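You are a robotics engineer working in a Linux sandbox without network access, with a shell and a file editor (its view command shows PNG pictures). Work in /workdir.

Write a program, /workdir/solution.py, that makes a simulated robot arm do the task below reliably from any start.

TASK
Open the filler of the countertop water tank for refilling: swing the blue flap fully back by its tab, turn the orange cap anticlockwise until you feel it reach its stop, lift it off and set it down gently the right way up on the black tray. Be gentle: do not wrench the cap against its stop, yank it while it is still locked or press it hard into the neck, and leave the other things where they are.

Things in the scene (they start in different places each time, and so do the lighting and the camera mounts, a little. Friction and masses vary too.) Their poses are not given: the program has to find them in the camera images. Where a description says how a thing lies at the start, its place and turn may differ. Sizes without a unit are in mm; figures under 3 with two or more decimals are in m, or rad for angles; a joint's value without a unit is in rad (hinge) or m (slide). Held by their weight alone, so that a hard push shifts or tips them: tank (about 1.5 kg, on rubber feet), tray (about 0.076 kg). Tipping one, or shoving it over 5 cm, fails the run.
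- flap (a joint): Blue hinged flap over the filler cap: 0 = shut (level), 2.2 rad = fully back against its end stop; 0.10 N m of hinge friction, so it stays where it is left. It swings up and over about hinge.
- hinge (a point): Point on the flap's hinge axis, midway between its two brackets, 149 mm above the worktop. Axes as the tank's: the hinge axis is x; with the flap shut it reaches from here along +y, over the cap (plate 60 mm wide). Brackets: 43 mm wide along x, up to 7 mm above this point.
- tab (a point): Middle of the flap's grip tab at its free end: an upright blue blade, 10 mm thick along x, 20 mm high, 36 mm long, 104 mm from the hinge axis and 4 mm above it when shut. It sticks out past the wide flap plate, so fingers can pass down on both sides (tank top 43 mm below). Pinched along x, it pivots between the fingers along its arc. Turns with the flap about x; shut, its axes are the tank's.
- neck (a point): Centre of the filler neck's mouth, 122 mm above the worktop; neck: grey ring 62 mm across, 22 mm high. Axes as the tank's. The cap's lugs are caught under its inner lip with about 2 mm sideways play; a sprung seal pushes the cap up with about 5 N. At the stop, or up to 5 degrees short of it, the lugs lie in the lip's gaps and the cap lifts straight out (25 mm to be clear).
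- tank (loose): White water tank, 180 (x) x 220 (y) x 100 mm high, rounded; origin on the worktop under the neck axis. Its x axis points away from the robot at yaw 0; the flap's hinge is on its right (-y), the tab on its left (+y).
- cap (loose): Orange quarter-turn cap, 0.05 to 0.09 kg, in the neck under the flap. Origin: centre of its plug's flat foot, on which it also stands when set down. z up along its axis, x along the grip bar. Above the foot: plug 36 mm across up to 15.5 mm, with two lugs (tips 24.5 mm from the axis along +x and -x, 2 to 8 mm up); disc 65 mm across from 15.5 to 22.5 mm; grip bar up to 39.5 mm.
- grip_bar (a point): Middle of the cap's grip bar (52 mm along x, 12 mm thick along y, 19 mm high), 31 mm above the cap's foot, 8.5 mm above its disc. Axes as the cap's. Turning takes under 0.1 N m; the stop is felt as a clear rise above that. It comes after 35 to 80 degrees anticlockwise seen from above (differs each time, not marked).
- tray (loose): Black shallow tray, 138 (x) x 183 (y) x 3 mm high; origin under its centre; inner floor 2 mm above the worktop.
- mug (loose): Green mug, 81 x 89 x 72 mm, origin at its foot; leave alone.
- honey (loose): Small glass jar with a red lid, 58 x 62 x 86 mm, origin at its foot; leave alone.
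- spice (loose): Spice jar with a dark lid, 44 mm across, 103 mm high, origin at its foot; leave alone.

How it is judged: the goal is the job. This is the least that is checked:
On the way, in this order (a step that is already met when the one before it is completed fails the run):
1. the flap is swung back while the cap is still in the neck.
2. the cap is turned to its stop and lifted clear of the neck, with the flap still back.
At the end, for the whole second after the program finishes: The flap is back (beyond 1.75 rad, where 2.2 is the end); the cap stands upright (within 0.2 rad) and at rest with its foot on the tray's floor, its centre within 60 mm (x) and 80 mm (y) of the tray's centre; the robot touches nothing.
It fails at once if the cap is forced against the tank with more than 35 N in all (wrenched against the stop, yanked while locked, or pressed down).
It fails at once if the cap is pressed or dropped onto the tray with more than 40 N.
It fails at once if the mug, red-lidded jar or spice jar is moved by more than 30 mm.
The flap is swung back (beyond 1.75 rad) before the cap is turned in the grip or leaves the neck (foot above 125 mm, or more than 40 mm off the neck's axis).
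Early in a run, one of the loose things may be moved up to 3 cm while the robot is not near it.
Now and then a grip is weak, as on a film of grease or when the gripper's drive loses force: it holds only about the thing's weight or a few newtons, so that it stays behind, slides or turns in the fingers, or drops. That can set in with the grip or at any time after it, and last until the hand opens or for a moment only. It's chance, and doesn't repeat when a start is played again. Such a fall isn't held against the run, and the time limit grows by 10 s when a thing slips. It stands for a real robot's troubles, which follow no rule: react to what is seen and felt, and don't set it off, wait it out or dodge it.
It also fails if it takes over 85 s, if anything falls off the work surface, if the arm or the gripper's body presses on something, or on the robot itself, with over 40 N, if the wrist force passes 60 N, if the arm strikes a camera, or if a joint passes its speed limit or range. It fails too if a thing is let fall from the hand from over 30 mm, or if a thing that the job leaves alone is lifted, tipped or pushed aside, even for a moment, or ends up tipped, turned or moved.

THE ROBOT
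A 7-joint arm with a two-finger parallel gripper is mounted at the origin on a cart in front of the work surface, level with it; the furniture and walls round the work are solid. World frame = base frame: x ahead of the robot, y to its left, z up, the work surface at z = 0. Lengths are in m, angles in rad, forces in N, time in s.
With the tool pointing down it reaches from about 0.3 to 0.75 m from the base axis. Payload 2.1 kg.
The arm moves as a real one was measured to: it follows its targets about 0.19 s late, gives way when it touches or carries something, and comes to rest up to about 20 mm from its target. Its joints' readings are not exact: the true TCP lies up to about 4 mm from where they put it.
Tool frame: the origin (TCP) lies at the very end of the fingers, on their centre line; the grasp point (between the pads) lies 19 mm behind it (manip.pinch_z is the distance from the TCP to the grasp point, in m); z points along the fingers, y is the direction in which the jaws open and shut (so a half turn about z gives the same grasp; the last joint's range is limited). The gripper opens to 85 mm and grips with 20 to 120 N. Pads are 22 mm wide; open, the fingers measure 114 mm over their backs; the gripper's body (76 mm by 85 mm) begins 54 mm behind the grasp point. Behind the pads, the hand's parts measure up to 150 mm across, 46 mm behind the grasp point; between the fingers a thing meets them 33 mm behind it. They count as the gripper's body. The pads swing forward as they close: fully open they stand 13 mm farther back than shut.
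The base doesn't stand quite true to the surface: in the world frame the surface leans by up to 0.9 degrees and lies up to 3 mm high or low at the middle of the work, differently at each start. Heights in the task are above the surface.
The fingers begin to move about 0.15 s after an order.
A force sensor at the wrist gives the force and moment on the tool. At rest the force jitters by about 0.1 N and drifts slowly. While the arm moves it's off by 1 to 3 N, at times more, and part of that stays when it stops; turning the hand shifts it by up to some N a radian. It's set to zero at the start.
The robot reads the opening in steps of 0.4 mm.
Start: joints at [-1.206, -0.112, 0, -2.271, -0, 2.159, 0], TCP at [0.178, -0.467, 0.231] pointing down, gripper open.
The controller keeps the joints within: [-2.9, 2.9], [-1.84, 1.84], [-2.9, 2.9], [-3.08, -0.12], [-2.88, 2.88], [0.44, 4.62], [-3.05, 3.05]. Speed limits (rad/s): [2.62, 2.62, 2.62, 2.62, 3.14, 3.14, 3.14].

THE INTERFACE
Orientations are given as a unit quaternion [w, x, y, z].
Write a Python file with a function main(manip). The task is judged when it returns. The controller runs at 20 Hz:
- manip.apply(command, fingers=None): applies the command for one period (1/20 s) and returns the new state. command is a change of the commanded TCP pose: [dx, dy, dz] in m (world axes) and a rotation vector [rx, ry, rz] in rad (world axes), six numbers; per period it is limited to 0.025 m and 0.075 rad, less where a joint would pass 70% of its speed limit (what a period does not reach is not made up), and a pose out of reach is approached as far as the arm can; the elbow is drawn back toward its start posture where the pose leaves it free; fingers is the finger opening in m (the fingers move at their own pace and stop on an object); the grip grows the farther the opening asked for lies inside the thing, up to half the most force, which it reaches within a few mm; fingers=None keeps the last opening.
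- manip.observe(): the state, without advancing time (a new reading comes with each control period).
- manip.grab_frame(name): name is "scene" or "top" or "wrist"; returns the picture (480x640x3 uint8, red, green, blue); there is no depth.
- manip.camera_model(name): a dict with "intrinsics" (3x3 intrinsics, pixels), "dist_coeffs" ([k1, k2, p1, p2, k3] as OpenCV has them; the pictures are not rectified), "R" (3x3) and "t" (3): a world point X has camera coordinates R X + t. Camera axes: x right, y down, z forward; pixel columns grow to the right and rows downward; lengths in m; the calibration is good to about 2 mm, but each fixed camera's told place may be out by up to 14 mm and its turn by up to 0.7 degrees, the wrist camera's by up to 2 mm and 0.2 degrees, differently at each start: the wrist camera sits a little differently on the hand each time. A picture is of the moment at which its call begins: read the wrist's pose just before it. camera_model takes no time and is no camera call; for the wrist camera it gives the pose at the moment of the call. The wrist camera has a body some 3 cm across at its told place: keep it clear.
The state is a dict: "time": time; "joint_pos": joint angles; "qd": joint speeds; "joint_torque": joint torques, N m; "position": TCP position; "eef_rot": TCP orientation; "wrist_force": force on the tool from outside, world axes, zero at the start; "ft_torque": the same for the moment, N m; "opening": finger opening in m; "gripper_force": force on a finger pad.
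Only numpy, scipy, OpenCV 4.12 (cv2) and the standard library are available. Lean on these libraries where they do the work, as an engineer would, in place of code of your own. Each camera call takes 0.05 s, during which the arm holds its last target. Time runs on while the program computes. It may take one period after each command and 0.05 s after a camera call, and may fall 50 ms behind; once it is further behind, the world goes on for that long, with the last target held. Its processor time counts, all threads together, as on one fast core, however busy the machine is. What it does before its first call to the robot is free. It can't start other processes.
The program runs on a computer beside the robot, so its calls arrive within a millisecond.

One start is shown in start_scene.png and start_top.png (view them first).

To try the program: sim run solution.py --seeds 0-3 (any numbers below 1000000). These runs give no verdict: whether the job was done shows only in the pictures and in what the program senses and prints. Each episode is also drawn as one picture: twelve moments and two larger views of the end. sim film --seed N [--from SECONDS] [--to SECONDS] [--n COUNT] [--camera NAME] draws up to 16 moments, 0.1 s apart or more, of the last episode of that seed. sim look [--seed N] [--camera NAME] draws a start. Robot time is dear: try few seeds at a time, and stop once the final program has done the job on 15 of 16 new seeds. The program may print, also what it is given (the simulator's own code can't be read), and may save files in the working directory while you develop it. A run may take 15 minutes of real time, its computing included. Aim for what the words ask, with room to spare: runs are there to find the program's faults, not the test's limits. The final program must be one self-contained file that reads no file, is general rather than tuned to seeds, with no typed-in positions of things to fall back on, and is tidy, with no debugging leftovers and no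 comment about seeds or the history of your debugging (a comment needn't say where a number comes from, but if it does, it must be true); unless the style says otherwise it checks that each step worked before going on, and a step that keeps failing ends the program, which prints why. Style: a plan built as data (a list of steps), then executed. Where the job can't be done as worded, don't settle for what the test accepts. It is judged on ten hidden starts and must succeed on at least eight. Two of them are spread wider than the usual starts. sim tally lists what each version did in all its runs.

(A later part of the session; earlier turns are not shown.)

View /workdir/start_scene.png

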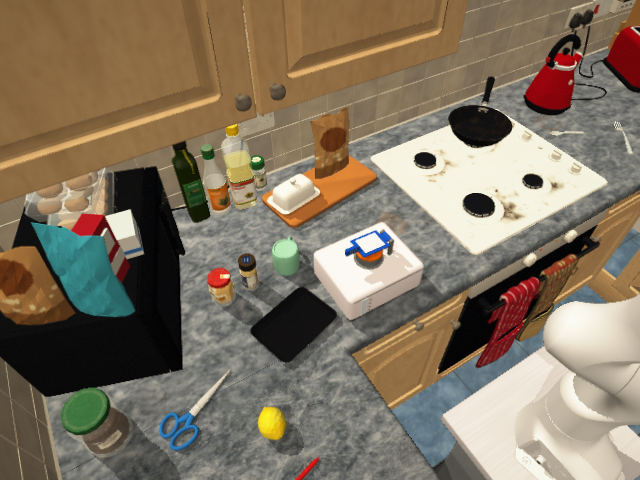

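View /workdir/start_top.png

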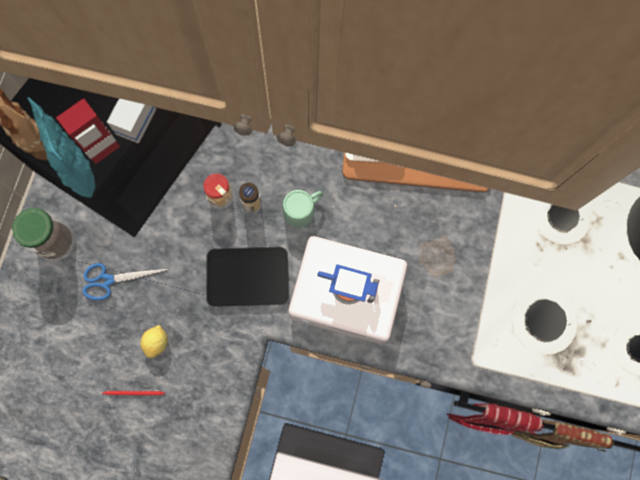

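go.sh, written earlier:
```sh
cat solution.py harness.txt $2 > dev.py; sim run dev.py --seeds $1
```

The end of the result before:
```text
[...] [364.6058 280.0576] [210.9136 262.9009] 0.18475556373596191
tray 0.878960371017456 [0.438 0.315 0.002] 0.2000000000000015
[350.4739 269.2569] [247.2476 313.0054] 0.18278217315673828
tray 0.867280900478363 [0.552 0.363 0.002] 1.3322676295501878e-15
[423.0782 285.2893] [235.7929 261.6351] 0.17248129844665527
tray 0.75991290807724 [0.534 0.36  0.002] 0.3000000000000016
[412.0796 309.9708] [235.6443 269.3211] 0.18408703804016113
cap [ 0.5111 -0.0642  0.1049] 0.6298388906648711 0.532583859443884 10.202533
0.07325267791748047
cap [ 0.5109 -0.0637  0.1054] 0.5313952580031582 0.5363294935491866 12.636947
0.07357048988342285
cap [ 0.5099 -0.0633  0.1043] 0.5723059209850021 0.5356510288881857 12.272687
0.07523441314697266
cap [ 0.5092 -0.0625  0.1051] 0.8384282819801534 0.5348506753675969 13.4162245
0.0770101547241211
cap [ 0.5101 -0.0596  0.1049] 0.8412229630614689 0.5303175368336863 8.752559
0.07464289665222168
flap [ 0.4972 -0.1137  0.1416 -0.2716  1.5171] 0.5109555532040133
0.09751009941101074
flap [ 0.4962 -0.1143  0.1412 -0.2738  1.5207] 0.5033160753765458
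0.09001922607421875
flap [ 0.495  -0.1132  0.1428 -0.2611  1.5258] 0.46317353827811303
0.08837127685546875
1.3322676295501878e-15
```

```bash
cd /workdir; sh go.sh 2
```

```text
seed 2: ran (57.47 s, 0.22 s of it while the program computed)
  peaks (forces smoothed over 0.04 s; joint_speed as a share of its limit): {'wrist_N': 6.42, 'joint_speed': 0.35}
  printed:
      0.0 s: find things
    tray 0.7948542833328247 [0.495 0.474 0.002] -0.09999999999999876
      0.0 s: measure the flap
    flap [ 0.5083 -0.0677  0.1484 -0.261   0.2066] 0.445859859680354
    flap [ 0.5075 -0.0673  0.1478 -0.2605  0.2145] 0.6615530453237284
      5.0 s: pinch the tab
    at tab [ 0.0002 -0.0003 -0.0018]
    pinch 0.01145 0.011340000000000001 1.2 [-2.3  0.5 -1.2]
    pinch 0.01140 0.011340000000000001 1.1 [-2.4  0.3 -1. ]
    pinch 0.01135 0.011340000000000001 0.9 [-2.1  0.3 -1.3]
    pinch 0.01130 0.011340000000000001 0.9 [-1.9  0.3 -1.5]
    pinch 0.01125 0.011340000000000001 0.8 [-1.8  0.2 -1.2]
    pinch 0.01120 0.011340000000000001 0.7 [-1.6 -0.  -1.3]
    pinch 0.01115 0.011340000000000001 0.6 [-1.2  0.  -1.4]
    pinch 0.01110 0.011340000000000001 0.5 [-1.2  0.2 -1.2]
    pinch 0.01105 0.011340000000000001 0.5 [-1.3  0.3 -1.1]
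    pinch 0.01100 0.011340000000000001 0.4 [-1.1  0.4 -1. ]
    pinch 0.01095 0.010962000000000001 0.4 [-1.   0.4 -0.8]
    pinch 0.01090 0.010962000000000001 0.4 [-0.9  0.4 -0.7]
    pinch 0.01085 0.010962000000000001 0.3 [-0.9  0.4 -0.6]
    pinch 0.01080 0.010962000000000001 0.3 [-0.8  0.2 -0.5]
    pinch 0.01075 0.010962000000000001 0.3 [-0.5  0.3 -0.2]
    pinch 0.01070 0.010962000000000001 0.3 [-0.5  0.4  0.3]
    pinch 0.01065 0.010962000000000001 0.2 [-0.6  0.2  0.6]
    pinch 0.01060 0.010584000000000001 0.0 [-0.2 -0.   0.6]
    pinch 0.01055 0.010584000000000001 0.0 [ 0.1 -0.1  0.5]
    pinch 0.01050 0.010584000000000001 0.4 [ 0.5 -0.1  0.9]
    pinch 0.01045 0.010584000000000001 0.5 [1. 0. 1.]
    pinch 0.01040 0.010584000000000001 0.4 [0.9 0.2 0.9]
    pinch 0.01035 0.010584000000000001 0.1 [0.4 0.2 0.5]
    pinch 0.01030 0.010584000000000001 0.0 [ 0.1  0.1 -0.1]
    pinch 0.01025 0.010584000000000001 0.0 [0.  0.1 0.1]
    pinch 0.01020 0.010206000000000002 0.0 [-0.1  0.2  0.1]
    pinch 0.01015 0.010206000000000002 0.0 [-0.2  0.1  0.1]
    pinch 0.01010 0.010206000000000002 0.0 [-0.1  0.   0.3]
    pinch 0.01005 0.010206000000000002 0.1 [ 0.2 -0.   0.2]
    pinch 0.01000 0.010206000000000002 0.2 [ 0.3 -0.2  0. ]
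    pinch 0.00995 0.010206000000000002 0.6 [ 0.2 -0.3  0. ]
    pinch 0.00990 0.010206000000000002 1.2 [ 0.3 -0.1  0.2]
    pinch 0.00985 0.010206000000000002 1.9 [ 0.3 -0.   0.2]
    pinch 0.00980 0.009828 2.7 [ 0.2 -0.2  0.4]
    pinch 0.00975 0.009828 3.5 [ 0.3 -0.2  0.4]
    pinch 0.00970 0.009828 4.4 [ 0.4 -0.1  0.4]
    pinch 0.00965 0.009828 5.3 [0.3 0.1 0.4]
     12.0 s: swing the flap
    sw 0.24 a 0.219 r 0.1043 x -0.0026 [0.5 0.1 0.8] 0.009828 8.2
    sw 0.26 a 0.219 r 0.1043 x -0.0025 [ 0.3 -0.   0. ] 0.009828 8.1
    sw 0.29 a 0.222 r 0.1043 x -0.0022 [-1.2  0.  -1.1] 0.009828 7.9
    sw 0.31 a 0.226 r 0.1043 x -0.0021 [-2.4  0.1 -1.8] 0.009828 7.9
    sw 0.34 a 0.234 r 0.1042 x -0.0021 [-2.3  0.2 -2.3] 0.009828 8.0
    sw 0.36 a 0.246 r 0.1042 x -0.0021 [-2.3  0.3 -2.5] 0.009828 8.2
    sw 0.39 a 0.264 r 0.1041 x -0.0021 [-2.3  0.2 -2.3] 0.009828 8.5
    sw 0.41 a 0.286 r 0.1040 x -0.0021 [-2.3  0.2 -2.3] 0.009828 8.9
    sw 0.44 a 0.311 r 0.1039 x -0.0021 [-2.1 -0.2 -2.4] 0.009828 9.4
    sw 0.46 a 0.338 r 0.1038 x -0.0021 [-1.6 -1.  -2.4] 0.009828 9.8
    sw 0.49 a 0.366 r 0.1036 x -0.0021 [-1.4 -1.6 -2.4] 0.009828 10.0
    sw 0.51 a 0.395 r 0.1035 x -0.0021 [-1.6 -1.7 -2.5] 0.009828 10.0
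    sw 0.54 a 0.423 r 0.1034 x -0.0021 [-1.6 -1.4 -2.2] 0.009828 9.8
    sw 0.56 a 0.451 r 0.1033 x -0.0021 [-1.2 -1.2 -1.7] 0.009828 9.6
    sw 0.59 a 0.479 r 0.1032 x -0.0021 [-0.8 -1.  -1.9] 0.009828 9.4
    sw 0.61 a 0.506 r 0.1031 x -0.0021 [-0.8 -0.7 -2.4] 0.009828 9.1
    sw 0.64 a 0.532 r 0.1030 x -0.0020 [-1.1 -0.5 -2.4] 0.009828 8.8
    sw 0.66 a 0.558 r 0.1029 x -0.0020 [-1.2 -0.8 -2.4] 0.009828 8.6
    sw 0.69 a 0.584 r 0.1028 x -0.0020 [-0.8 -1.6 -2.1] 0.009828 8.4
    sw 0.71 a 0.609 r 0.1027 x -0.0020 [-0.5 -1.9 -1.9] 0.009828 8.3
    sw 0.74 a 0.635 r 0.1027 x -0.0020 [-0.5 -1.6 -2.2] 0.009828 8.3
    sw 0.76 a 0.660 r 0.1026 x -0.0019 [-0.4 -1.3 -2.3] 0.009828 8.2
    sw 0.79 a 0.685 r 0.1025 x -0.0019 [-0.2 -1.3 -2.1] 0.009828 8.2
    sw 0.81 a 0.710 r 0.1024 x -0.0019 [-0.2 -1.5 -2.1] 0.009828 8.2
    sw 0.84 a 0.735 r 0.1024 x -0.0019 [-0.6 -1.2 -2.3] 0.009828 8.2
    sw 0.86 a 0.760 r 0.1023 x -0.0018 [-1.  -0.9 -2.4] 0.009828 8.3
    sw 0.89 a 0.785 r 0.1022 x -0.0018 [-0.8 -1.6 -2.5] 0.009828 8.4
    sw 0.91 a 0.810 r 0.1022 x -0.0018 [-0.4 -1.8 -2.3] 0.009828 8.5
    sw 0.94 a 0.835 r 0.1021 x -0.0018 [-0.5 -1.4 -1.9] 0.009828 8.6
    sw 0.96 a 0.860 r 0.1020 x -0.0018 [-0.2 -1.1 -2. ] 0.009828 8.8
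    sw 0.99 a 0.883 r 0.1019 x -0.0018 [ 0.2 -0.9 -2.3] 0.009828 8.8
    sw 1.01 a 0.907 r 0.1019 x -0.0018 [ 0.2 -0.8 -2. ] 0.009828 8.8
    sw 1.04 a 0.930 r 0.1018 x -0.0018 [ 0.5 -0.4 -1.8] 0.009828 8.8
    sw 1.06 a 0.954 r 0.1018 x -0.0017 [ 0.6 -0.6 -1.9] 0.009828 8.7
    sw 1.09 a 0.980 r 0.1017 x -0.0016 [ 0.3 -1.2 -2. ] 0.009828 8.6
    sw 1.11 a 1.007 r 0.1017 x -0.0015 [-0.1 -1.5 -2. ] 0.009828 8.6
    sw 1.14 a 1.036 r 0.1017 x -0.0015 [-0.3 -1.8 -1.7] 0.009828 8.7
    sw 1.16 a 1.065 r 0.1017 x -0.0015 [-0.1 -1.3 -1.9] 0.009828 9.0
    sw 1.19 a 1.093 r 0.1016 x -0.0015 [-0.  -0.3 -2.2] 0.009828 9.3
    sw 1.21 a 1.119 r 0.1015 x -0.0016 [ 0.4  0.2 -1.9] 0.009828 9.6
    sw 1.24 a 1.142 r 0.1014 x -0.0016 [ 1.2  1.2 -2. ] 0.009828 9.8
    sw 1.26 a 1.164 r 0.1013 x -0.0016 [ 2.   1.9 -2.4] 0.009828 10.0
    sw 1.29 a 1.186 r 0.1013 x -0.0016 [ 2.   1.8 -2.4] 0.009828 10.0
    sw 1.31 a 1.208 r 0.1013 x -0.0015 [ 1.4  1.2 -2.3] 0.009828 10.0
    sw 1.34 a 1.232 r 0.1014 x -0.0013 [ 0.7  0.1 -2.4] 0.009828 9.8
    sw 1.36 a 1.258 r 0.1014 x -0.0012 [ 0.4 -0.9 -2.7] 0.009828 9.7
    sw 1.39 a 1.287 r 0.1015 x -0.0012 [ 0.2 -1.4 -2.4] 0.009828 9.9
    sw 1.41 a 1.315 r 0.1014 x -0.0013 [ 0.6 -1.1 -2. ] 0.009828 10.4
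    sw 1.44 a 1.343 r 0.1014 x -0.0013 [ 1.2  0.2 -2.2] 0.009828 10.9
    sw 1.46 a 1.368 r 0.1014 x -0.0013 [ 1.1  1.  -2.3] 0.009828 11.1
    sw 1.49 a 1.393 r 0.1014 x -0.0012 [ 0.7  0.6 -2.3] 0.009828 11.3
    sw 1.51 a 1.416 r 0.1015 x -0.0012 [ 0.4  0.7 -2.6] 0.009828 11.5
    sw 1.54 a 1.440 r 0.1015 x -0.0011 [ 0.4  1.  -2.8] 0.009828 11.7
    sw 1.56 a 1.464 r 0.1016 x -0.0010 [ 0.2  0.8 -2.7] 0.009828 11.8
    sw 1.59 a 1.488 r 0.1017 x -0.0008 [-0.4  0.6 -2.5] 0.009828 11.7
    sw 1.61 a 1.512 r 0.1018 x -0.0006 [-1.9  0.1 -2.3] 0.009828 11.5
    sw 1.64 a 1.535 r 0.1019 x -0.0004 [-3.2 -0.5 -2.3] 0.009828 11.3
    sw 1.66 a 1.559 r 0.1020 x -0.0004 [-3.2 -0.8 -2.4] 0.009828 11.2
    sw 1.69 a 1.582 r 0.1020 x -0.0005 [-2.9 -1.  -2.1] 0.009828 11.3
    sw 1.71 a 1.606 r 0.1021 x -0.0006 [-2.3 -1.5 -2. ] 0.009828 11.5
    sw 1.74 a 1.631 r 0.1022 x -0.0006 [-1.4 -1.8 -2.2] 0.009828 11.6
    sw 1.76 a 1.656 r 0.1024 x -0.0007 [-1.3 -2.  -2.4] 0.009828 11.8
    sw 1.79 a 1.682 r 0.1025 x -0.0007 [-0.9 -2.  -2.6] 0.009828 12.0
    sw 1.81 a 1.707 r 0.1026 x -0.0007 [ 0.3 -2.4 -2.7] 0.009828 12.2
    sw 1.84 a 1.731 r 0.1028 x -0.0007 [ 0.1 -2.6 -2.6] 0.009828 12.2
    sw 1.86 a 1.756 r 0.1029 x -0.0006 [-0.2 -2.  -2.4] 0.009828 12.1
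    sw 1.89 a 1.780 r 0.1030 x -0.0006 [-0.3 -1.4 -2.5] 0.009828 11.9
    sw 1.91 a 1.805 r 0.1032 x -0.0005 [-0.3 -0.9 -2.4] 0.009828 11.6
    sw 1.94 a 1.830 r 0.1033 x -0.0005 [ 0.  -0.5 -2.3] 0.009828 11.2
    sw 1.96 a 1.856 r 0.1035 x -0.0005 [-0.1 -0.5 -2.4] 0.009828 10.8
    sw 1.99 a 1.882 r 0.1036 x -0.0004 [-0.1 -0.5 -2.4] 0.009828 10.4
    sw 2.01 a 1.910 r 0.1038 x -0.0004 [-0.   0.2 -2.1] 0.009828 10.1
    sw 2.02 a 1.938 r 0.1040 x -0.0005 [ 0.5  0.8 -2.3] 0.009828 9.9
    sw 2.03 a 1.967 r 0.1041 x -0.0005 [ 1.4  1.1 -2.6] 0.009828 9.6
    sw 2.04 a 1.995 r 0.1043 x -0.0005 [ 1.5  1.3 -2.5] 0.009828 9.3
    sw 2.04 a 2.017 r 0.1045 x -0.0005 [ 1.8  1.1 -2.4] 0.009828 9.0
    sw 2.05 a 2.032 r 0.1047 x -0.0004 [ 1.9  0.4 -2.2] 0.009828 8.7
    sw 2.06 a 2.042 r 0.1048 x -0.0003 [ 1.7 -1.2 -1.8] 0.009828 8.4
    sw 2.07 a 2.045 r 0.1049 x -0.0002 [ 1.3 -2.8 -1.6] 0.009828 8.1
    sw 2.07 a 2.045 r 0.1049 x -0.0001 [ 0.5 -3.4 -1.3] 0.009828 8.1
    sw 2.08 a 2.045 r 0.1049 x -0.0001 [ 0.1 -3.4 -1.3] 0.009828 8.1
    sw 2.09 a 2.045 r 0.1049 x -0.0001 [ 0.1 -3.2 -1.6] 0.009828 8.1
    sw 2.10 a 2.047 r 0.1049 x -0.0001 [ 0.1 -2.5 -1.9] 0.009828 8.2
    sw 2.10 a 2.053 r 0.1049 x -0.0002 [ 0.5 -1.4 -2. ] 0.009828 8.5
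    sw 2.11 a 2.062 r 0.1049 x -0.0004 [ 1.2 -0.2 -2.2] 0.009828 8.7
    sw 2.12 a 2.075 r 0.1050 x -0.0004 [ 2.   0.7 -2.5] 0.009828 8.9
    sw 2.13 a 2.090 r 0.1051 x -0.0004 [ 2.5  1.2 -2.6] 0.009828 8.9
    sw 2.13 a 2.106 r 0.1053 x -0.0003 [ 2.4  0.5 -2.1] 0.009828 8.8
    sw 2.14 a 2.118 r 0.1055 x -0.0001 [ 1.2 -0.6 -1.6] 0.009828 8.7
    sw 2.15 a 2.127 r 0.1056 x 0.0000 [ 0.3 -1.5 -1.4] 0.009828 8.5
    sw 2.16 a 2.132 r 0.1057 x 0.0001 [ 0.1 -2.  -1.4] 0.009828 8.6
    sw 2.16 a 2.136 r 0.1057 x 0.0000 [-0.1 -1.7 -1.6] 0.009828 8.6
    sw 2.17 a 2.141 r 0.1057 x -0.0000 [-0.2 -1.2 -1.9] 0.009828 8.8
    sw 2.18 a 2.148 r 0.1057 x -0.0001 [ 0.1 -0.3 -2.2] 0.009828 9.1
    sw 2.19 a 2.159 r 0.1058 x -0.0002 [ 0.7  0.9 -2.4] 0.009828 9.5
    sw 2.19 a 2.172 r 0.1059 x -0.0003 [ 1.2  1.5 -2.2] 0.009828 9.7
    sw 2.20 a 2.187 r 0.1060 x -0.0003 [ 1.5  1.7 -2.1] 0.009828 9.8
    sw 2.21 a 2.202 r 0.1061 x -0.0002 [ 1.6  2.  -2.2] 0.009828 9.9
    sw 2.22 a 2.215 r 0.1063 x -0.0002 [ 1.5  1.7 -2.2] 0.009828 10.0
    sw 2.22 a 2.227 r 0.1064 x -0.0001 [ 1.5  0.8 -1.7] 0.009828 10.1
    sw 2.23 a 2.235 r 0.1065 x -0.0001 [ 1.1  0.5 -1.8] 0.009828 10.2
    sw 2.24 a 2.241 r 0.1066 x -0.0001 [ 0.6 -0.  -2.2] 0.009828 10.2
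    sw 2.25 a 2.246 r 0.1066 x -0.0001 [ 0.4 -0.1 -2.2] 0.009828 10.3
    sw 2.25 a 2.251 r 0.1066 x -0.0001 [ 0.5  0.3 -2.2] 0.009828 10.5
    sw 2.26 a 2.258 r 0.1067 x -0.0001 [ 1.   0.6 -2.2] 0.009828 10.5
    sw 2.27 a 2.266 r 0.1068 x -0.0001 [ 1.   0.7 -2.3] 0.009828 10.5
    sw 2.28 a 2.275 r 0.1068 x -0.0001 [ 0.9  0.6 -2.5] 0.009828 10.4
    sw 2.28 a 2.283 r 0.1069 x -0.0001 [ 0.9  0.5 -2.4] 0.009828 10.3
    sw 2.29 a 2.292 r 0.1070 x -0.0001 [ 0.9  0.5 -2. ] 0.009828 10.2
    sw 2.30 a 2.299 r 0.1071 x -0.0001 [ 1.2  0.5 -1.8] 0.009828 10.2
    sw 2.31 a 2.307 r 0.1072 x -0.0001 [ 1.   0.7 -2. ] 0.009828 10.1
    sw 2.31 a 2.313 r 0.1072 x -0.0000 [ 1.   1.  -2.3] 0.009828 10.1
    sw 2.32 a 2.320 r 0.1073 x -0.0000 [ 1.1  1.1 -2.1] 0.009828 10.0
    sw 2.33 a 2.326 r 0.1074 x -0.0000 [ 0.9  0.9 -1.9] 0.009828 10.0
    sw 2.34 a 2.332 r 0.1074 x -0.0000 [ 0.6  0.6 -1.6] 0.009828 10.0
    sw 2.34 a 2.338 r 0.1075 x 0.0000 [ 0.6  0.7 -1.7] 0.009828 9.9
    sw 2.35 a 2.343 r 0.1076 x 0.0000 [ 0.7  0.8 -2. ] 0.009828 9.9
    sw 2.36 a 2.349 r 0.1076 x 0.0000 [ 0.4  0.9 -2.3] 0.009828 9.9
    sw 2.37 a 2.351 r 0.1076 x 0.0001 [-0.2  1.2 -3. ] 0.009828 9.8
    sw 2.37 a 2.351 r 0.1076 x 0.0001 [-0.3  1.2 -3.5] 0.009828 9.8
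    sw 2.38 a 2.351 r 0.1076 x 0.0001 [-0.1  1.  -3.9] 0.009828 9.9
    sw 2.39 a 2.351 r 0.1076 x 0.0001 [-0.3  0.9 -4.4] 0.009828 9.9
    sw 2.40 a 2.352 r 0.1077 x 0.0002 [-0.6  0.9 -4.7] 0.009828 9.9
    sw 2.40 a 2.352 r 0.1077 x 0.0002 [-0.8  1.1 -5.3] 0.009828 9.8
     19.2 s: check the flap
    flap [ 0.5091 -0.0696  0.1459 -0.2683  2.2269] 0.4020568838660097
    cap [ 0.5226 -0.0208  0.1051] 0.552760304667629 0.5422812104221294 9.545968
    neck rel [ 0.      0.0506 -0.0408] 0.8105436891302582
     21.1 s: measure the tray
    tray 0.6281384229660034 [0.507 0.483 0.002] -0.09999999999999881
     24.7 s: grip the cap
    cap [ 0.5193 -0.0187  0.1055] 0.9967779418312261 0.5582212030639236 6.851348
    at cap [ 0.0015 -0.0021  0.0012] [ 0.2784  0.1026 -0.1805]
    gripped [-0.0007 -0.0008  0.0014] [-0.7664 -0.1504  2.7416] -0.03019626220338787 0.010206000000000002 62.05478310585022
     34.3 s: turn the cap
    tu 0.016 0.017 tz -0.022 [-0.8 -0.1  2.8] [-0.0007 -0.0008  0.0014] 0.010206000000000002 62.1
    tu 0.031 0.018 tz -0.026 [-1.1  0.   2.8] [-0.0007 -0.0008  0.0014] 0.010206000000000002 62.1
    tu 0.046 0.021 tz -0.033 [-1.1 -0.2  2.7] [-0.0007 -0.0008  0.0014] 0.010206000000000002 62.1
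    tu 0.061 0.028 tz -0.043 [-0.6 -0.5  2.4] [-0.0007 -0.0007  0.0014] 0.010206000000000002 62.0
    tu 0.076 0.039 tz -0.045 [-0.7 -0.3  2.2] [-0.0007 -0.0007  0.0014] 0.010206000000000002 62.0
    tu 0.091 0.050 tz -0.048 [-0.9 -0.3  2. ] [-0.0007 -0.0007  0.0014] 0.010206000000000002 62.0
    tu 0.106 0.063 tz -0.037 [-0.7 -0.3  2. ] [-0.0007 -0.0008  0.0014] 0.010206000000000002 62.0
    tu 0.121 0.076 tz -0.045 [-0.5 -0.4  2. ] [-0.0007 -0.0008  0.0014] 0.010206000000000002 62.0
    tu 0.136 0.089 tz -0.037 [-0.5 -0.5  2. ] [-0.0007 -0.0008  0.0014] 0.010206000000000002 62.0
    tu 0.151 0.102 tz -0.040 [-0.3 -0.4  2.2] [-0.0007 -0.0009  0.0014] 0.010206000000000002 62.0
    tu 0.166 0.116 tz -0.032 [-0.3 -0.5  2.4] [-0.0007 -0.0009  0.0014] 0.010206000000000002 62.0
    tu 0.181 0.130 tz -0.032 [-0.5 -0.2  2.3] [-0.0007 -0.001   0.0014] 0.010206000000000002 62.0
    tu 0.196 0.145 tz -0.036 [-0.7  0.1  2.1] [-0.0007 -0.001   0.0014] 0.010206000000000002 62.0
    tu 0.211 0.160 tz -0.038 [-0.8  0.   2. ] [-0.0007 -0.0011  0.0014] 0.010206000000000002 62.0
    tu 0.226 0.175 tz -0.033 [-0.7 -0.1  1.8] [-0.0007 -0.0011  0.0014] 0.010206000000000002 62.0
    tu 0.241 0.190 tz -0.035 [-0.7 -0.2  1.9] [-0.0007 -0.0012  0.0014] 0.010206000000000002 62.0
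    tu 0.256 0.205 tz -0.040 [-0.7 -0.1  2.1] [-0.0007 -0.0013  0.0014] 0.010206000000000002 62.0
    tu 0.271 0.220 tz -0.031 [-0.4 -0.3  2.5] [-0.0006 -0.0013  0.0013] 0.010206000000000002 62.0
    tu 0.286 0.235 tz -0.028 [-0.3 -0.6  3.2] [-0.0006 -0.0014  0.0013] 0.010206000000000002 62.0
    tu 0.301 0.250 tz -0.033 [-0.4 -0.4  3.3] [-0.0006 -0.0015  0.0013] 0.010206000000000002 62.0
    tu 0.316 0.265 tz -0.030 [-0.7 -0.1  3.3] [-0.0005 -0.0015  0.0013] 0.010206000000000002 62.1
    tu 0.331 0.281 tz -0.026 [-1.1  0.1  3.5] [-0.0005 -0.0016  0.0013] 0.010206000000000002 62.1
    tu 0.346 0.296 tz -0.026 [-1.2  0.2  3.6] [-0.0005 -0.0017  0.0013] 0.010206000000000002 62.1
    tu 0.361 0.311 tz -0.023 [-1.   0.1  3.6] [-0.0004 -0.0018  0.0013] 0.010206000000000002 62.1
    tu 0.376 0.326 tz -0.028 [-1.   0.   3.4] [-0.0004 -0.0019  0.0013] 0.010206000000000002 62.1
    tu 0.391 0.341 tz -0.032 [-0.7  0.   3.2] [-0.0004 -0.0019  0.0013] 0.010206000000000002 62.1
    tu 0.406 0.356 tz -0.033 [-0.3 -0.   3.4] [-0.0003 -0.002   0.0013] 0.010206000000000002 62.1
    tu 0.421 0.371 tz -0.033 [-0.2 -0.3  3.5] [-0.0003 -0.0021  0.0013] 0.010206000000000002 62.1
    tu 0.436 0.387 tz -0.035 [-0.1 -0.3  3.6] [-0.0003 -0.0021  0.0013] 0.010206000000000002 62.2
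    tu 0.451 0.402 tz -0.039 [ 0.  -0.3  4.2] [-0.0003 -0.0021  0.0012] 0.010206000000000002 62.2
    tu 0.466 0.417 tz -0.042 [ 0.4 -0.1  4.5] [-0.0004 -0.0021  0.0011] 0.010206000000000002 62.2
    tu 0.481 0.432 tz -0.041 [0.7 0.1 4.3] [-0.0004 -0.0021  0.0011] 0.010206000000000002 62.3
< truncated lines 216-296 >
... -0.0002] 0.010206000000000002 62.4
    tu 0.901 0.886 tz -0.060 [-0.5 -0.2  5.2] [-0.     -0.002  -0.0002] 0.010206000000000002 62.4
    tu 0.906 0.892 tz -0.051 [-0.3 -0.3  5.3] [-0.     -0.002  -0.0002] 0.010206000000000002 62.4
    tu 0.911 0.897 tz -0.052 [-0.2 -0.4  5.2] [-0.     -0.002  -0.0002] 0.010206000000000002 62.4
    tu 0.916 0.902 tz -0.055 [ 0.  -0.3  5. ] [-0.     -0.002  -0.0002] 0.010206000000000002 62.4
    tu 0.921 0.907 tz -0.048 [ 0.2 -0.3  4.9] [-0.     -0.002  -0.0002] 0.010206000000000002 62.4
    tu 0.926 0.912 tz -0.059 [ 0.2 -0.4  4.9] [ 0.     -0.002  -0.0001] 0.010206000000000002 62.4
    tu 0.931 0.918 tz -0.042 [-0.2 -0.3  4.7] [ 0.0001 -0.002  -0.0001] 0.010206000000000002 62.4
    tu 0.936 0.923 tz -0.045 [-0.7 -0.3  4.4] [ 0.0002 -0.002   0.    ] 0.010206000000000002 62.3
    tu 0.941 0.928 tz -0.045 [-0.9 -0.1  4.5] [ 0.0003 -0.002   0.0002] 0.010206000000000002 62.3
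    tu 0.946 0.933 tz -0.042 [-1.2 -0.1  4.5] [ 0.0003 -0.002   0.0003] 0.010206000000000002 62.3
    tu 0.951 0.939 tz -0.048 [-1.1 -0.2  4.4] [ 0.0003 -0.002   0.0004] 0.010206000000000002 62.3
    tu 0.956 0.944 tz -0.050 [-0.7 -0.3  4.6] [ 0.0003 -0.002   0.0004] 0.010206000000000002 62.3
    tu 0.961 0.949 tz -0.052 [-0.2 -0.3  4.8] [ 0.0003 -0.002   0.0004] 0.010206000000000002 62.3
    tu 0.966 0.954 tz -0.047 [ 0.5 -0.2  4.9] [ 0.0003 -0.002   0.0004] 0.010206000000000002 62.3
    tu 0.971 0.959 tz -0.055 [ 0.8 -0.3  5. ] [ 0.0002 -0.002   0.0004] 0.010206000000000002 62.3
    tu 0.976 0.964 tz -0.058 [ 0.9 -0.2  4.8] [ 0.0002 -0.002   0.0004] 0.010206000000000002 62.3
    tu 0.981 0.969 tz -0.057 [ 0.7 -0.1  4.8] [ 0.0002 -0.002   0.0004] 0.010206000000000002 62.3
    tu 0.986 0.974 tz -0.051 [ 0.9 -0.2  4.8] [ 0.0002 -0.002   0.0004] 0.010206000000000002 62.3
    tu 0.991 0.979 tz -0.055 [1.2 0.  4.5] [ 0.0002 -0.002   0.0004] 0.010206000000000002 62.3
    tu 0.996 0.984 tz -0.050 [1.1 0.  4.3] [ 0.0002 -0.002   0.0004] 0.010206000000000002 62.3
    tu 1.001 0.989 tz -0.053 [ 1.1 -0.1  4.8] [ 0.0002 -0.002   0.0004] 0.010206000000000002 62.3
    tu 1.006 0.994 tz -0.061 [ 1.1 -0.4  4.9] [ 0.0002 -0.002   0.0004] 0.010206000000000002 62.3
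    tu 1.011 0.999 tz -0.054 [ 0.9 -0.5  4.6] [ 0.0002 -0.002   0.0003] 0.010206000000000002 62.3
    tu 1.016 1.004 tz -0.055 [ 0.7 -0.4  4.8] [ 0.0003 -0.002   0.0003] 0.010206000000000002 62.3
    tu 1.021 1.009 tz -0.050 [ 0.5 -0.5  5.1] [ 0.0003 -0.002   0.0002] 0.010206000000000002 62.3
    tu 1.026 1.014 tz -0.057 [ 0.6 -0.5  5.3] [ 0.0003 -0.002   0.0001] 0.010206000000000002 62.4
    tu 1.031 1.019 tz -0.057 [ 0.5 -0.4  5.2] [ 0.0003 -0.002   0.0001] 0.010206000000000002 62.4
    tu 1.036 1.024 tz -0.060 [ 0.3 -0.3  5.2] [ 0.0003 -0.002   0.    ] 0.010206000000000002 62.4
    tu 1.041 1.029 tz -0.064 [ 0.3 -0.4  5. ] [ 0.0003 -0.002  -0.    ] 0.010206000000000002 62.4
    tu 1.046 1.034 tz -0.062 [ 0.2 -0.3  4.8] [ 0.0004 -0.002  -0.0001] 0.010206000000000002 62.4
    tu 1.051 1.039 tz -0.049 [ 0.4 -0.4  4.9] [ 0.0004 -0.002  -0.0001] 0.010206000000000002 62.4
    tu 1.056 1.044 tz -0.064 [ 0.5 -0.8  5. ] [ 0.0004 -0.002  -0.0001] 0.010206000000000002 62.4
    tu 1.061 1.049 tz -0.058 [ 0.6 -0.5  4.9] [ 0.0004 -0.002  -0.0002] 0.010206000000000002 62.4
    tu 1.066 1.054 tz -0.062 [ 0.4 -0.4  5. ] [ 0.0004 -0.002  -0.0002] 0.010206000000000002 62.4
    tu 1.071 1.059 tz -0.058 [ 0.1 -0.3  5.1] [ 0.0004 -0.002  -0.0002] 0.010206000000000002 62.4
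    tu 1.076 1.064 tz -0.065 [-0.1 -0.2  4.9] [ 0.0004 -0.002  -0.0002] 0.010206000000000002 62.4
    tu 1.081 1.069 tz -0.055 [-0.1 -0.2  4.7] [ 0.0004 -0.002  -0.0002] 0.010206000000000002 62.4
    tu 1.086 1.074 tz -0.059 [-0.  -0.2  4.6] [ 0.0004 -0.002  -0.0002] 0.010206000000000002 62.4
    tu 1.091 1.079 tz -0.056 [ 0.1 -0.1  5. ] [ 0.0005 -0.002  -0.0002] 0.010206000000000002 62.3
    tu 1.096 1.084 tz -0.062 [0.5 0.1 5.1] [ 0.0005 -0.002  -0.0002] 0.010206000000000002 62.3
    tu 1.101 1.089 tz -0.056 [0.3 0.  5. ] [ 0.0005 -0.002  -0.0002] 0.010206000000000002 62.3
    tu 1.106 1.094 tz -0.055 [-0.   0.1  5. ] [ 0.0005 -0.002  -0.0002] 0.010206000000000002 62.3
    tu 1.111 1.099 tz -0.058 [-0.1  0.   5.1] [ 0.0005 -0.002  -0.0002] 0.010206000000000002 62.3
    tu 1.116 1.104 tz -0.052 [ 0.1 -0.1  5.1] [ 0.0005 -0.002  -0.0002] 0.010206000000000002 62.3
    tu 1.121 1.109 tz -0.063 [ 0.3 -0.1  5. ] [ 0.0005 -0.002  -0.0002] 0.010206000000000002 62.3
    tu 1.126 1.114 tz -0.055 [ 0.3 -0.4  5.1] [ 0.0006 -0.002  -0.0001] 0.010206000000000002 62.3
    tu 1.131 1.118 tz -0.059 [ 0.1 -0.6  5. ] [ 0.0006 -0.002  -0.0001] 0.010206000000000002 62.3
    tu 1.136 1.123 tz -0.057 [-0.  -0.5  5. ] [ 0.0006 -0.002  -0.0001] 0.010206000000000002 62.3
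    tu 1.141 1.128 tz -0.051 [ 0.1 -0.4  5. ] [ 0.0006 -0.002  -0.0001] 0.010206000000000002 62.3
    tu 1.146 1.133 tz -0.052 [-0.  -0.4  4.9] [ 0.0006 -0.002  -0.0001] 0.010206000000000002 62.3
    tu 1.151 1.138 tz -0.061 [ 0.  -0.3  5. ] [ 0.0006 -0.002  -0.0001] 0.010206000000000002 62.3
    tu 1.156 1.143 tz -0.060 [-0.  -0.4  5.1] [ 0.0006 -0.002  -0.0001] 0.010206000000000002 62.3
    tu 1.161 1.148 tz -0.061 [-0.3 -0.4  4.9] [ 0.0007 -0.002  -0.0001] 0.010206000000000002 62.3
    tu 1.166 1.153 tz -0.056 [-0.3 -0.5  4.9] [ 0.0007 -0.002  -0.0001] 0.010206000000000002 62.3
    tu 1.171 1.158 tz -0.072 [-0.3 -0.4  5. ] [ 0.0007 -0.002  -0.    ] 0.010206000000000002 62.3
    tu 1.176 1.163 tz -0.068 [-0.1 -0.1  4.9] [ 0.0007 -0.0019 -0.    ] 0.010206000000000002 62.3
    tu 1.181 1.168 tz -0.068 [ 0.2 -0.1  4.9] [ 0.0007 -0.0019 -0.    ] 0.010206000000000002 62.3
    tu 1.186 1.173 tz -0.059 [ 0.3 -0.2  4.9] [ 0.0007 -0.0019 -0.    ] 0.010206000000000002 62.3
    tu 1.191 1.178 tz -0.052 [ 0.3 -0.3  4.9] [ 0.0007 -0.0019 -0.    ] 0.010206000000000002 62.3
    tu 1.196 1.183 tz -0.061 [ 0.3 -0.3  5. ] [ 0.0007 -0.0019 -0.    ] 0.010206000000000002 62.3
    tu 1.201 1.188 tz -0.060 [ 0.1 -0.4  4.7] [ 0.0008 -0.0019  0.    ] 0.010206000000000002 62.3
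    tu 1.206 1.193 tz -0.065 [-0.3 -0.4  4.7] [ 0.0008 -0.0019  0.    ] 0.010206000000000002 62.3
    tu 1.211 1.198 tz -0.063 [-0.3 -0.2  5.1] [ 0.0008 -0.0019  0.    ] 0.010206000000000002 62.3
    tu 1.216 1.203 tz -0.065 [-0.  -0.2  5.2] [ 0.0008 -0.0019  0.    ] 0.010206000000000002 62.3
    tu 1.221 1.208 tz -0.058 [ 0.3 -0.1  5.1] [ 0.0008 -0.0019  0.    ] 0.010206000000000002 62.3
    tu 1.226 1.213 tz -0.063 [0.5 0.1 4.8] [ 0.0008 -0.0019  0.    ] 0.010206000000000002 62.3
    tu 1.231 1.218 tz -0.065 [ 0.4 -0.1  4.9] [ 0.0008 -0.0019  0.    ] 0.010206000000000002 62.3
    tu 1.236 1.223 tz -0.060 [ 0.3 -0.1  4.8] [ 0.0008 -0.0019  0.0001] 0.010206000000000002 62.3
    tu 1.241 1.228 tz -0.063 [0.4 0.2 4.7] [ 0.0008 -0.0019  0.0001] 0.010206000000000002 62.3
    tu 1.246 1.233 tz -0.054 [0.6 0.2 5. ] [ 0.0008 -0.0019  0.0001] 0.010206000000000002 62.3
    tu 1.251 1.238 tz -0.054 [0.4 0.  5.3] [ 0.0008 -0.0019  0.0001] 0.010206000000000002 62.3
    tu 1.256 1.243 tz -0.064 [ 0.3 -0.1  5.2] [ 0.0008 -0.0018  0.0001] 0.010206000000000002 62.3
    tu 1.261 1.248 tz -0.065 [ 0.4 -0.2  5.2] [ 0.0009 -0.0018  0.0001] 0.010206000000000002 62.3
    tu 1.266 1.253 tz -0.059 [ 0.5 -0.3  5. ] [ 0.0009 -0.0018  0.    ] 0.010206000000000002 62.3
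    tu 1.271 1.258 tz -0.053 [ 0.5 -0.2  5.1] [ 0.0009 -0.0018  0.    ] 0.010206000000000002 62.3
    tu 1.276 1.263 tz -0.050 [ 0.3 -0.1  5.2] [ 0.0009 -0.0018  0.    ] 0.010206000000000002 62.3
    tu 1.281 1.268 tz -0.058 [ 0.3 -0.   5.2] [ 0.0009 -0.0018  0.    ] 0.010206000000000002 62.3
    tu 1.286 1.273 tz -0.062 [ 0.3 -0.1  5.1] [ 0.0009 -0.0018 -0.    ] 0.010206000000000002 62.3
    tu 1.291 1.278 tz -0.054 [ 0.3 -0.2  4.8] [ 0.0009 -0.0018 -0.    ] 0.010206000000000002 62.3
    tu 1.296 1.283 tz -0.047 [ 0.6 -0.3  4.8] [ 0.001  -0.0018 -0.    ] 0.010206000000000002 62.3
    tu 1.301 1.288 tz -0.061 [ 0.6 -0.6  4.9] [ 0.001  -0.0018 -0.    ] 0.010206000000000002 62.3
    tu 1.306 1.293 tz -0.053 [ 0.5 -0.4  4.9] [ 0.001  -0.0018 -0.0001] 0.010206000000000002 62.3
    tu 1.311 1.298 tz -0.055 [ 0.4 -0.4  4.9] [ 0.001  -0.0018 -0.0001] 0.010206000000000002 62.3
    tu 1.316 1.303 tz -0.084 [ 0.5 -0.4  4.9] [ 0.0011 -0.0018 -0.0001] 0.010206000000000002 62.4
    tu 1.321 1.307 tz -0.097 [ 0.3 -0.2  4.8] [ 0.0011 -0.0018 -0.0001] 0.010206000000000002 62.4
    tu 1.326 1.312 tz -0.107 [0.1 0.  4.8] [ 0.0012 -0.0017 -0.0001] 0.010206000000000002 62.4
    tu 1.331 1.317 tz -0.124 [0.2 0.1 5. ] [ 0.0013 -0.0017 -0.0001] 0.010206000000000002 62.4
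    tu 1.336 1.321 tz -0.117 [0.4 0.1 4.9] [ 0.0014 -0.0016 -0.0001] 0.010206000000000002 62.4
    tu 1.341 1.326 tz -0.106 [0.4 0.3 4.7] [ 0.0015 -0.0016 -0.0001] 0.010206000000000002 62.4
    tu 1.346 1.331 tz -0.154 [0.3 0.1 4.8] [ 0.0016 -0.0015 -0.0001] 0.010206000000000002 62.4
    tu 1.351 1.335 tz -0.223 [ 0.  -0.1  4.9] [ 0.0016 -0.0015 -0.0001] 0.010206000000000002 62.4
    ha 1.338 tz -0.276 [ 0.1 -0.   4.9] [-0. -0.  0.]
    ha 1.340 tz -0.299 [0.3 0.3 5. ] [ 0.     -0.0001  0.    ]
    ha 1.336 tz -0.181 [0.1 1.2 4.6] [ 0.     -0.0001  0.    ]
    ha 1.331 tz -0.111 [0.2 1.7 4.2] [ 0.     -0.0001  0.    ]
    ha 1.329 tz -0.090 [0.3 1.6 4.3] [ 0.0001 -0.0001  0.    ]
    ha 1.328 tz -0.069 [-0.2  1.5  4.4] [ 0.0001 -0.0001  0.    ]
    ha 1.328 tz -0.072 [-0.3  1.5  4.6] [ 0.0001 -0.0001  0.    ]
    ha 1.328 tz -0.069 [-0.2  1.4  4.6] [ 0.0001 -0.0001  0.    ]
    ha 1.328 tz -0.064 [-0.2  1.2  4.5] [ 0.0001 -0.0001  0.    ]
    ha 1.327 tz -0.062 [-0.3  1.1  4.5] [ 0.0001 -0.0001  0.    ]
     45.0 s: lift the cap
    li [ 0.0017 -0.0016  0.0254] [-0.3  1.   4.5] -0.051 0.010206000000000002 62.3
    li [ 0.0017 -0.0016  0.0254] [-0.1  1.   4.7] -0.044 0.010206000000000002 62.3
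    li [ 0.0017 -0.0016  0.0254] [-0.1  0.7  4.8] -0.036 0.010206000000000002 62.3
    li [ 0.0017 -0.0016  0.0254] [-0.2  0.6  4.8] -0.023 0.010206000000000002 62.4
    li [ 0.0017 -0.0016  0.0254] [-0.4  0.6  5. ] -0.011 0.010206000000000002 62.4
    li [ 0.0017 -0.0016  0.0254] [-0.3  0.6  5. ] -0.011 0.010206000000000002 62.4
    li [ 0.0017 -0.0016  0.0255] [-0.1  0.7  4.8] -0.002 0.010206000000000002 62.4
    li [ 0.0017 -0.0016  0.0255] [-0.2  0.5  4.8] 0.004 0.010206000000000002 62.4
    li [ 0.0017 -0.0015  0.0257] [-0.5  0.5  4.7] 0.01 0.010206000000000002 62.3
    li [ 0.0018 -0.0015  0.0259] [-0.8  0.5  4.4] 0.009 0.010206000000000002 62.3
    li [ 0.0019 -0.0016  0.0263] [-1.   0.3  4.4] 0.005 0.010206000000000002 62.3
    li [ 0.002  -0.0015  0.0268] [-1.2  0.   4.3] 0.003 0.010206000000000002 62.3
    li [ 0.002  -0.0015  0.0273] [-1.3 -0.   4. ] 0.001 0.010206000000000002 62.2
    li [ 0.002  -0.0015  0.0278] [-0.8  0.1  3.9] -0.008 0.010206000000000002 62.2
    li [ 0.0019 -0.0015  0.0281] [-0.1  0.3  3.7] 0.005 0.010206000000000002 62.2
    li [ 0.0018 -0.0015  0.0284] [0.4 0.4 3.5] -0.009 0.010206000000000002 62.2
    li [ 0.0018 -0.0015  0.0286] [0.9 0.2 3.3] -0.004 0.010206000000000002 62.1
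    li [ 0.0018 -0.0015  0.029 ] [0.8 0.1 2.8] -0.005 0.010206000000000002 62.1
    li [ 0.0019 -0.0015  0.0298] [0.2 0.  2.6] -0.006 0.010206000000000002 62.1
    li [ 0.0022 -0.0015  0.031 ] [-0.3 -0.1  0.9] -0.033 0.010206000000000002 61.6
    li [ 0.0023 -0.0015  0.0322] [-0.8 -0.  -0.9] -0.027 0.010206000000000002 61.6
    li [ 0.0024 -0.0015  0.0335] [-1.2 -0.2 -1. ] -0.045 0.010206000000000002 61.6
    li [ 0.0024 -0.0015  0.035 ] [-0.9 -0.3 -1. ] -0.038 0.010206000000000002 61.6
    li [ 0.0025 -0.0015  0.0367] [-0.6 -0.2 -1. ] -0.037 0.010206000000000002 61.6
    li [ 0.0027 -0.0015  0.0387] [-0.2 -0.  -1.5] -0.002 0.010206000000000002 61.6
    li [ 0.0039 -0.0015  0.0411] [ 0.4  0.3 -1.6] -0.011 0.010206000000000002 61.6
    li [ 0.005  -0.0013  0.0439] [ 0.5  0.2 -1.2] -0.006 0.010206000000000002 61.6
    li [ 0.0059 -0.0012  0.0466] [ 0.3 -0.  -0.7] -0.018 0.010206000000000002 61.6
    li [ 0.0063 -0.001   0.0493] [ 0.5 -0.2 -0.4] -0.01 0.010206000000000002 61.6
    li [ 0.0066 -0.0009  0.0517] [ 0.5 -0.2 -0.4] -0.012 0.010206000000000002 61.6
    li [ 0.0066 -0.0008  0.0539] [ 0.3  0.1 -0.8] -0.015 0.010206000000000002 61.6
    li [ 0.0065 -0.0008  0.0559] [ 0.6 -0.  -1. ] -0.015 0.010206000000000002 61.6
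    li [ 0.0063 -0.0008  0.0575] [ 0.6  0.  -0.8] -0.008 0.010206000000000002 61.6
    li [ 0.0061 -0.0007  0.0589] [ 0.3  0.1 -0.6] -0.018 0.010206000000000002 61.6
    li [ 0.0059 -0.0007  0.0601] [ 0.3  0.2 -0.6] -0.015 0.010206000000000002 61.6
    li [ 0.0058 -0.0007  0.0611] [ 0.2  0.3 -0.6] -0.011 0.010206000000000002 61.6
    li [ 0.0057 -0.0007  0.0619] [ 0.3  0.2 -0.7] -0.007 0.010206000000000002 61.6
    li [ 0.0056 -0.0007  0.0627] [ 0.7  0.2 -0.8] -0.005 0.010206000000000002 61.6
    li [ 0.0056 -0.0007  0.0633] [ 0.8  0.2 -0.6] -0.008 0.010206000000000002 61.6
    li [ 0.0056 -0.0007  0.0639] [ 0.8  0.1 -0.6] -0.003 0.010206000000000002 61.6
    li [ 0.0056 -0.0007  0.0644] [ 0.9  0.3 -0.6] -0.014 0.010206000000000002 61.6
    li [ 0.0056 -0.0007  0.0648] [ 0.7  0.5 -0.8] -0.011 0.010206000000000002 61.6
     47.4 s: carry the cap
     52.1 s: set the cap down
    se [ 0.0039 -0.0024  0.0519] [ 0.6 -0.3 -0.1]
    se [ 0.0039 -0.002   0.0528] [ 0.2 -0.2 -0.1]
    se [ 0.0034 -0.0013  0.0532] [ 0.2 -0.  -0.1]
    se [ 0.0024 -0.0005  0.0531] [ 0.2 -0.1 -0.1]
    se [ 0.0005 -0.0002  0.052 ] [-0.1  0.  -0.3]
    se [-0.0018 -0.0004  0.0504] [-0.3 -0.  -0.6]
    se [-0.004  -0.0009  0.0486] [-0.7 -0.3 -0.7]
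    se [-0.0056 -0.0015  0.0471] [-0.5 -0.2 -0.6]
    se [-0.0065 -0.002   0.0462] [-0.6 -0.3 -0.6]
    se [-0.006  -0.0019  0.0461] [-0.8 -0.5 -0.5]
    se [-0.0044 -0.0012  0.0465] [-0.7 -0.2 -0.5]
    se [-0.0028 -0.0007  0.047 ] [-0.7 -0.1 -0.6]
    se [-0.0014 -0.0004  0.0473] [-0.7 -0.1 -0.4]
    se [-0.0004 -0.0005  0.0475] [-0.5 -0.2 -0.4]
    se [ 0.0004 -0.0008  0.0476] [-0.5 -0.3 -0.3]
    se [ 0.001  -0.0012  0.0476] [-0.3 -0.2 -0.4]
    se [ 0.0014 -0.0016  0.0476] [ 0.  -0.2 -0.5]
    se [ 0.0016 -0.0019  0.0475] [ 0.2 -0.3 -0.3]
    se [ 0.0014 -0.0019  0.0472] [ 0.4 -0.2 -0.5]
    se [ 0.0008 -0.0016  0.0466] [ 0.4 -0.3 -0.3]
    se [ 0.0001 -0.0013  0.0457] [ 0.2 -0.2  0.1]
    se [-0.0005 -0.001   0.0445] [-0.2 -0.   0.1]
    se [-0.0011 -0.0008  0.0431] [-0.1  0.  -0. ]
    se [-0.0015 -0.0007  0.0415] [-0.3 -0.1 -0.3]
    se [-0.0017 -0.0008  0.0398] [-0.3 -0.4 -0.2]
    se [-0.0018 -0.001   0.038 ] [ 0.1 -0.  -0.1]
    se [-0.0017 -0.0013  0.0363] [ 0.1  0.  -0.3]
    se [-0.0016 -0.0014  0.0348] [-0.1 -0.2 -0.6]
    se [-0.0015 -0.0014  0.0333] [-0.3 -0.1 -0.8]
    se [-0.0013 -0.0012  0.0321] [-0.5  0.2 -0.8]
    se [-0.0012 -0.0011  0.0309] [-0.3  0.3 -0.5]
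    se [-0.001  -0.0008  0.03  ] [-0.   0.1 -0.3]
    se [-0.0009 -0.0005  0.0292] [-1.2 -1.5  3.9]
     54.8 s: check the cap
    cap [0.5049 0.4833 0.0088] 0.9468935454967209 3.0371617161630535 6.537663
    saved 54428
seed 2 drawn, picture: /workdir/pics/film_5_2.png
1 run
```

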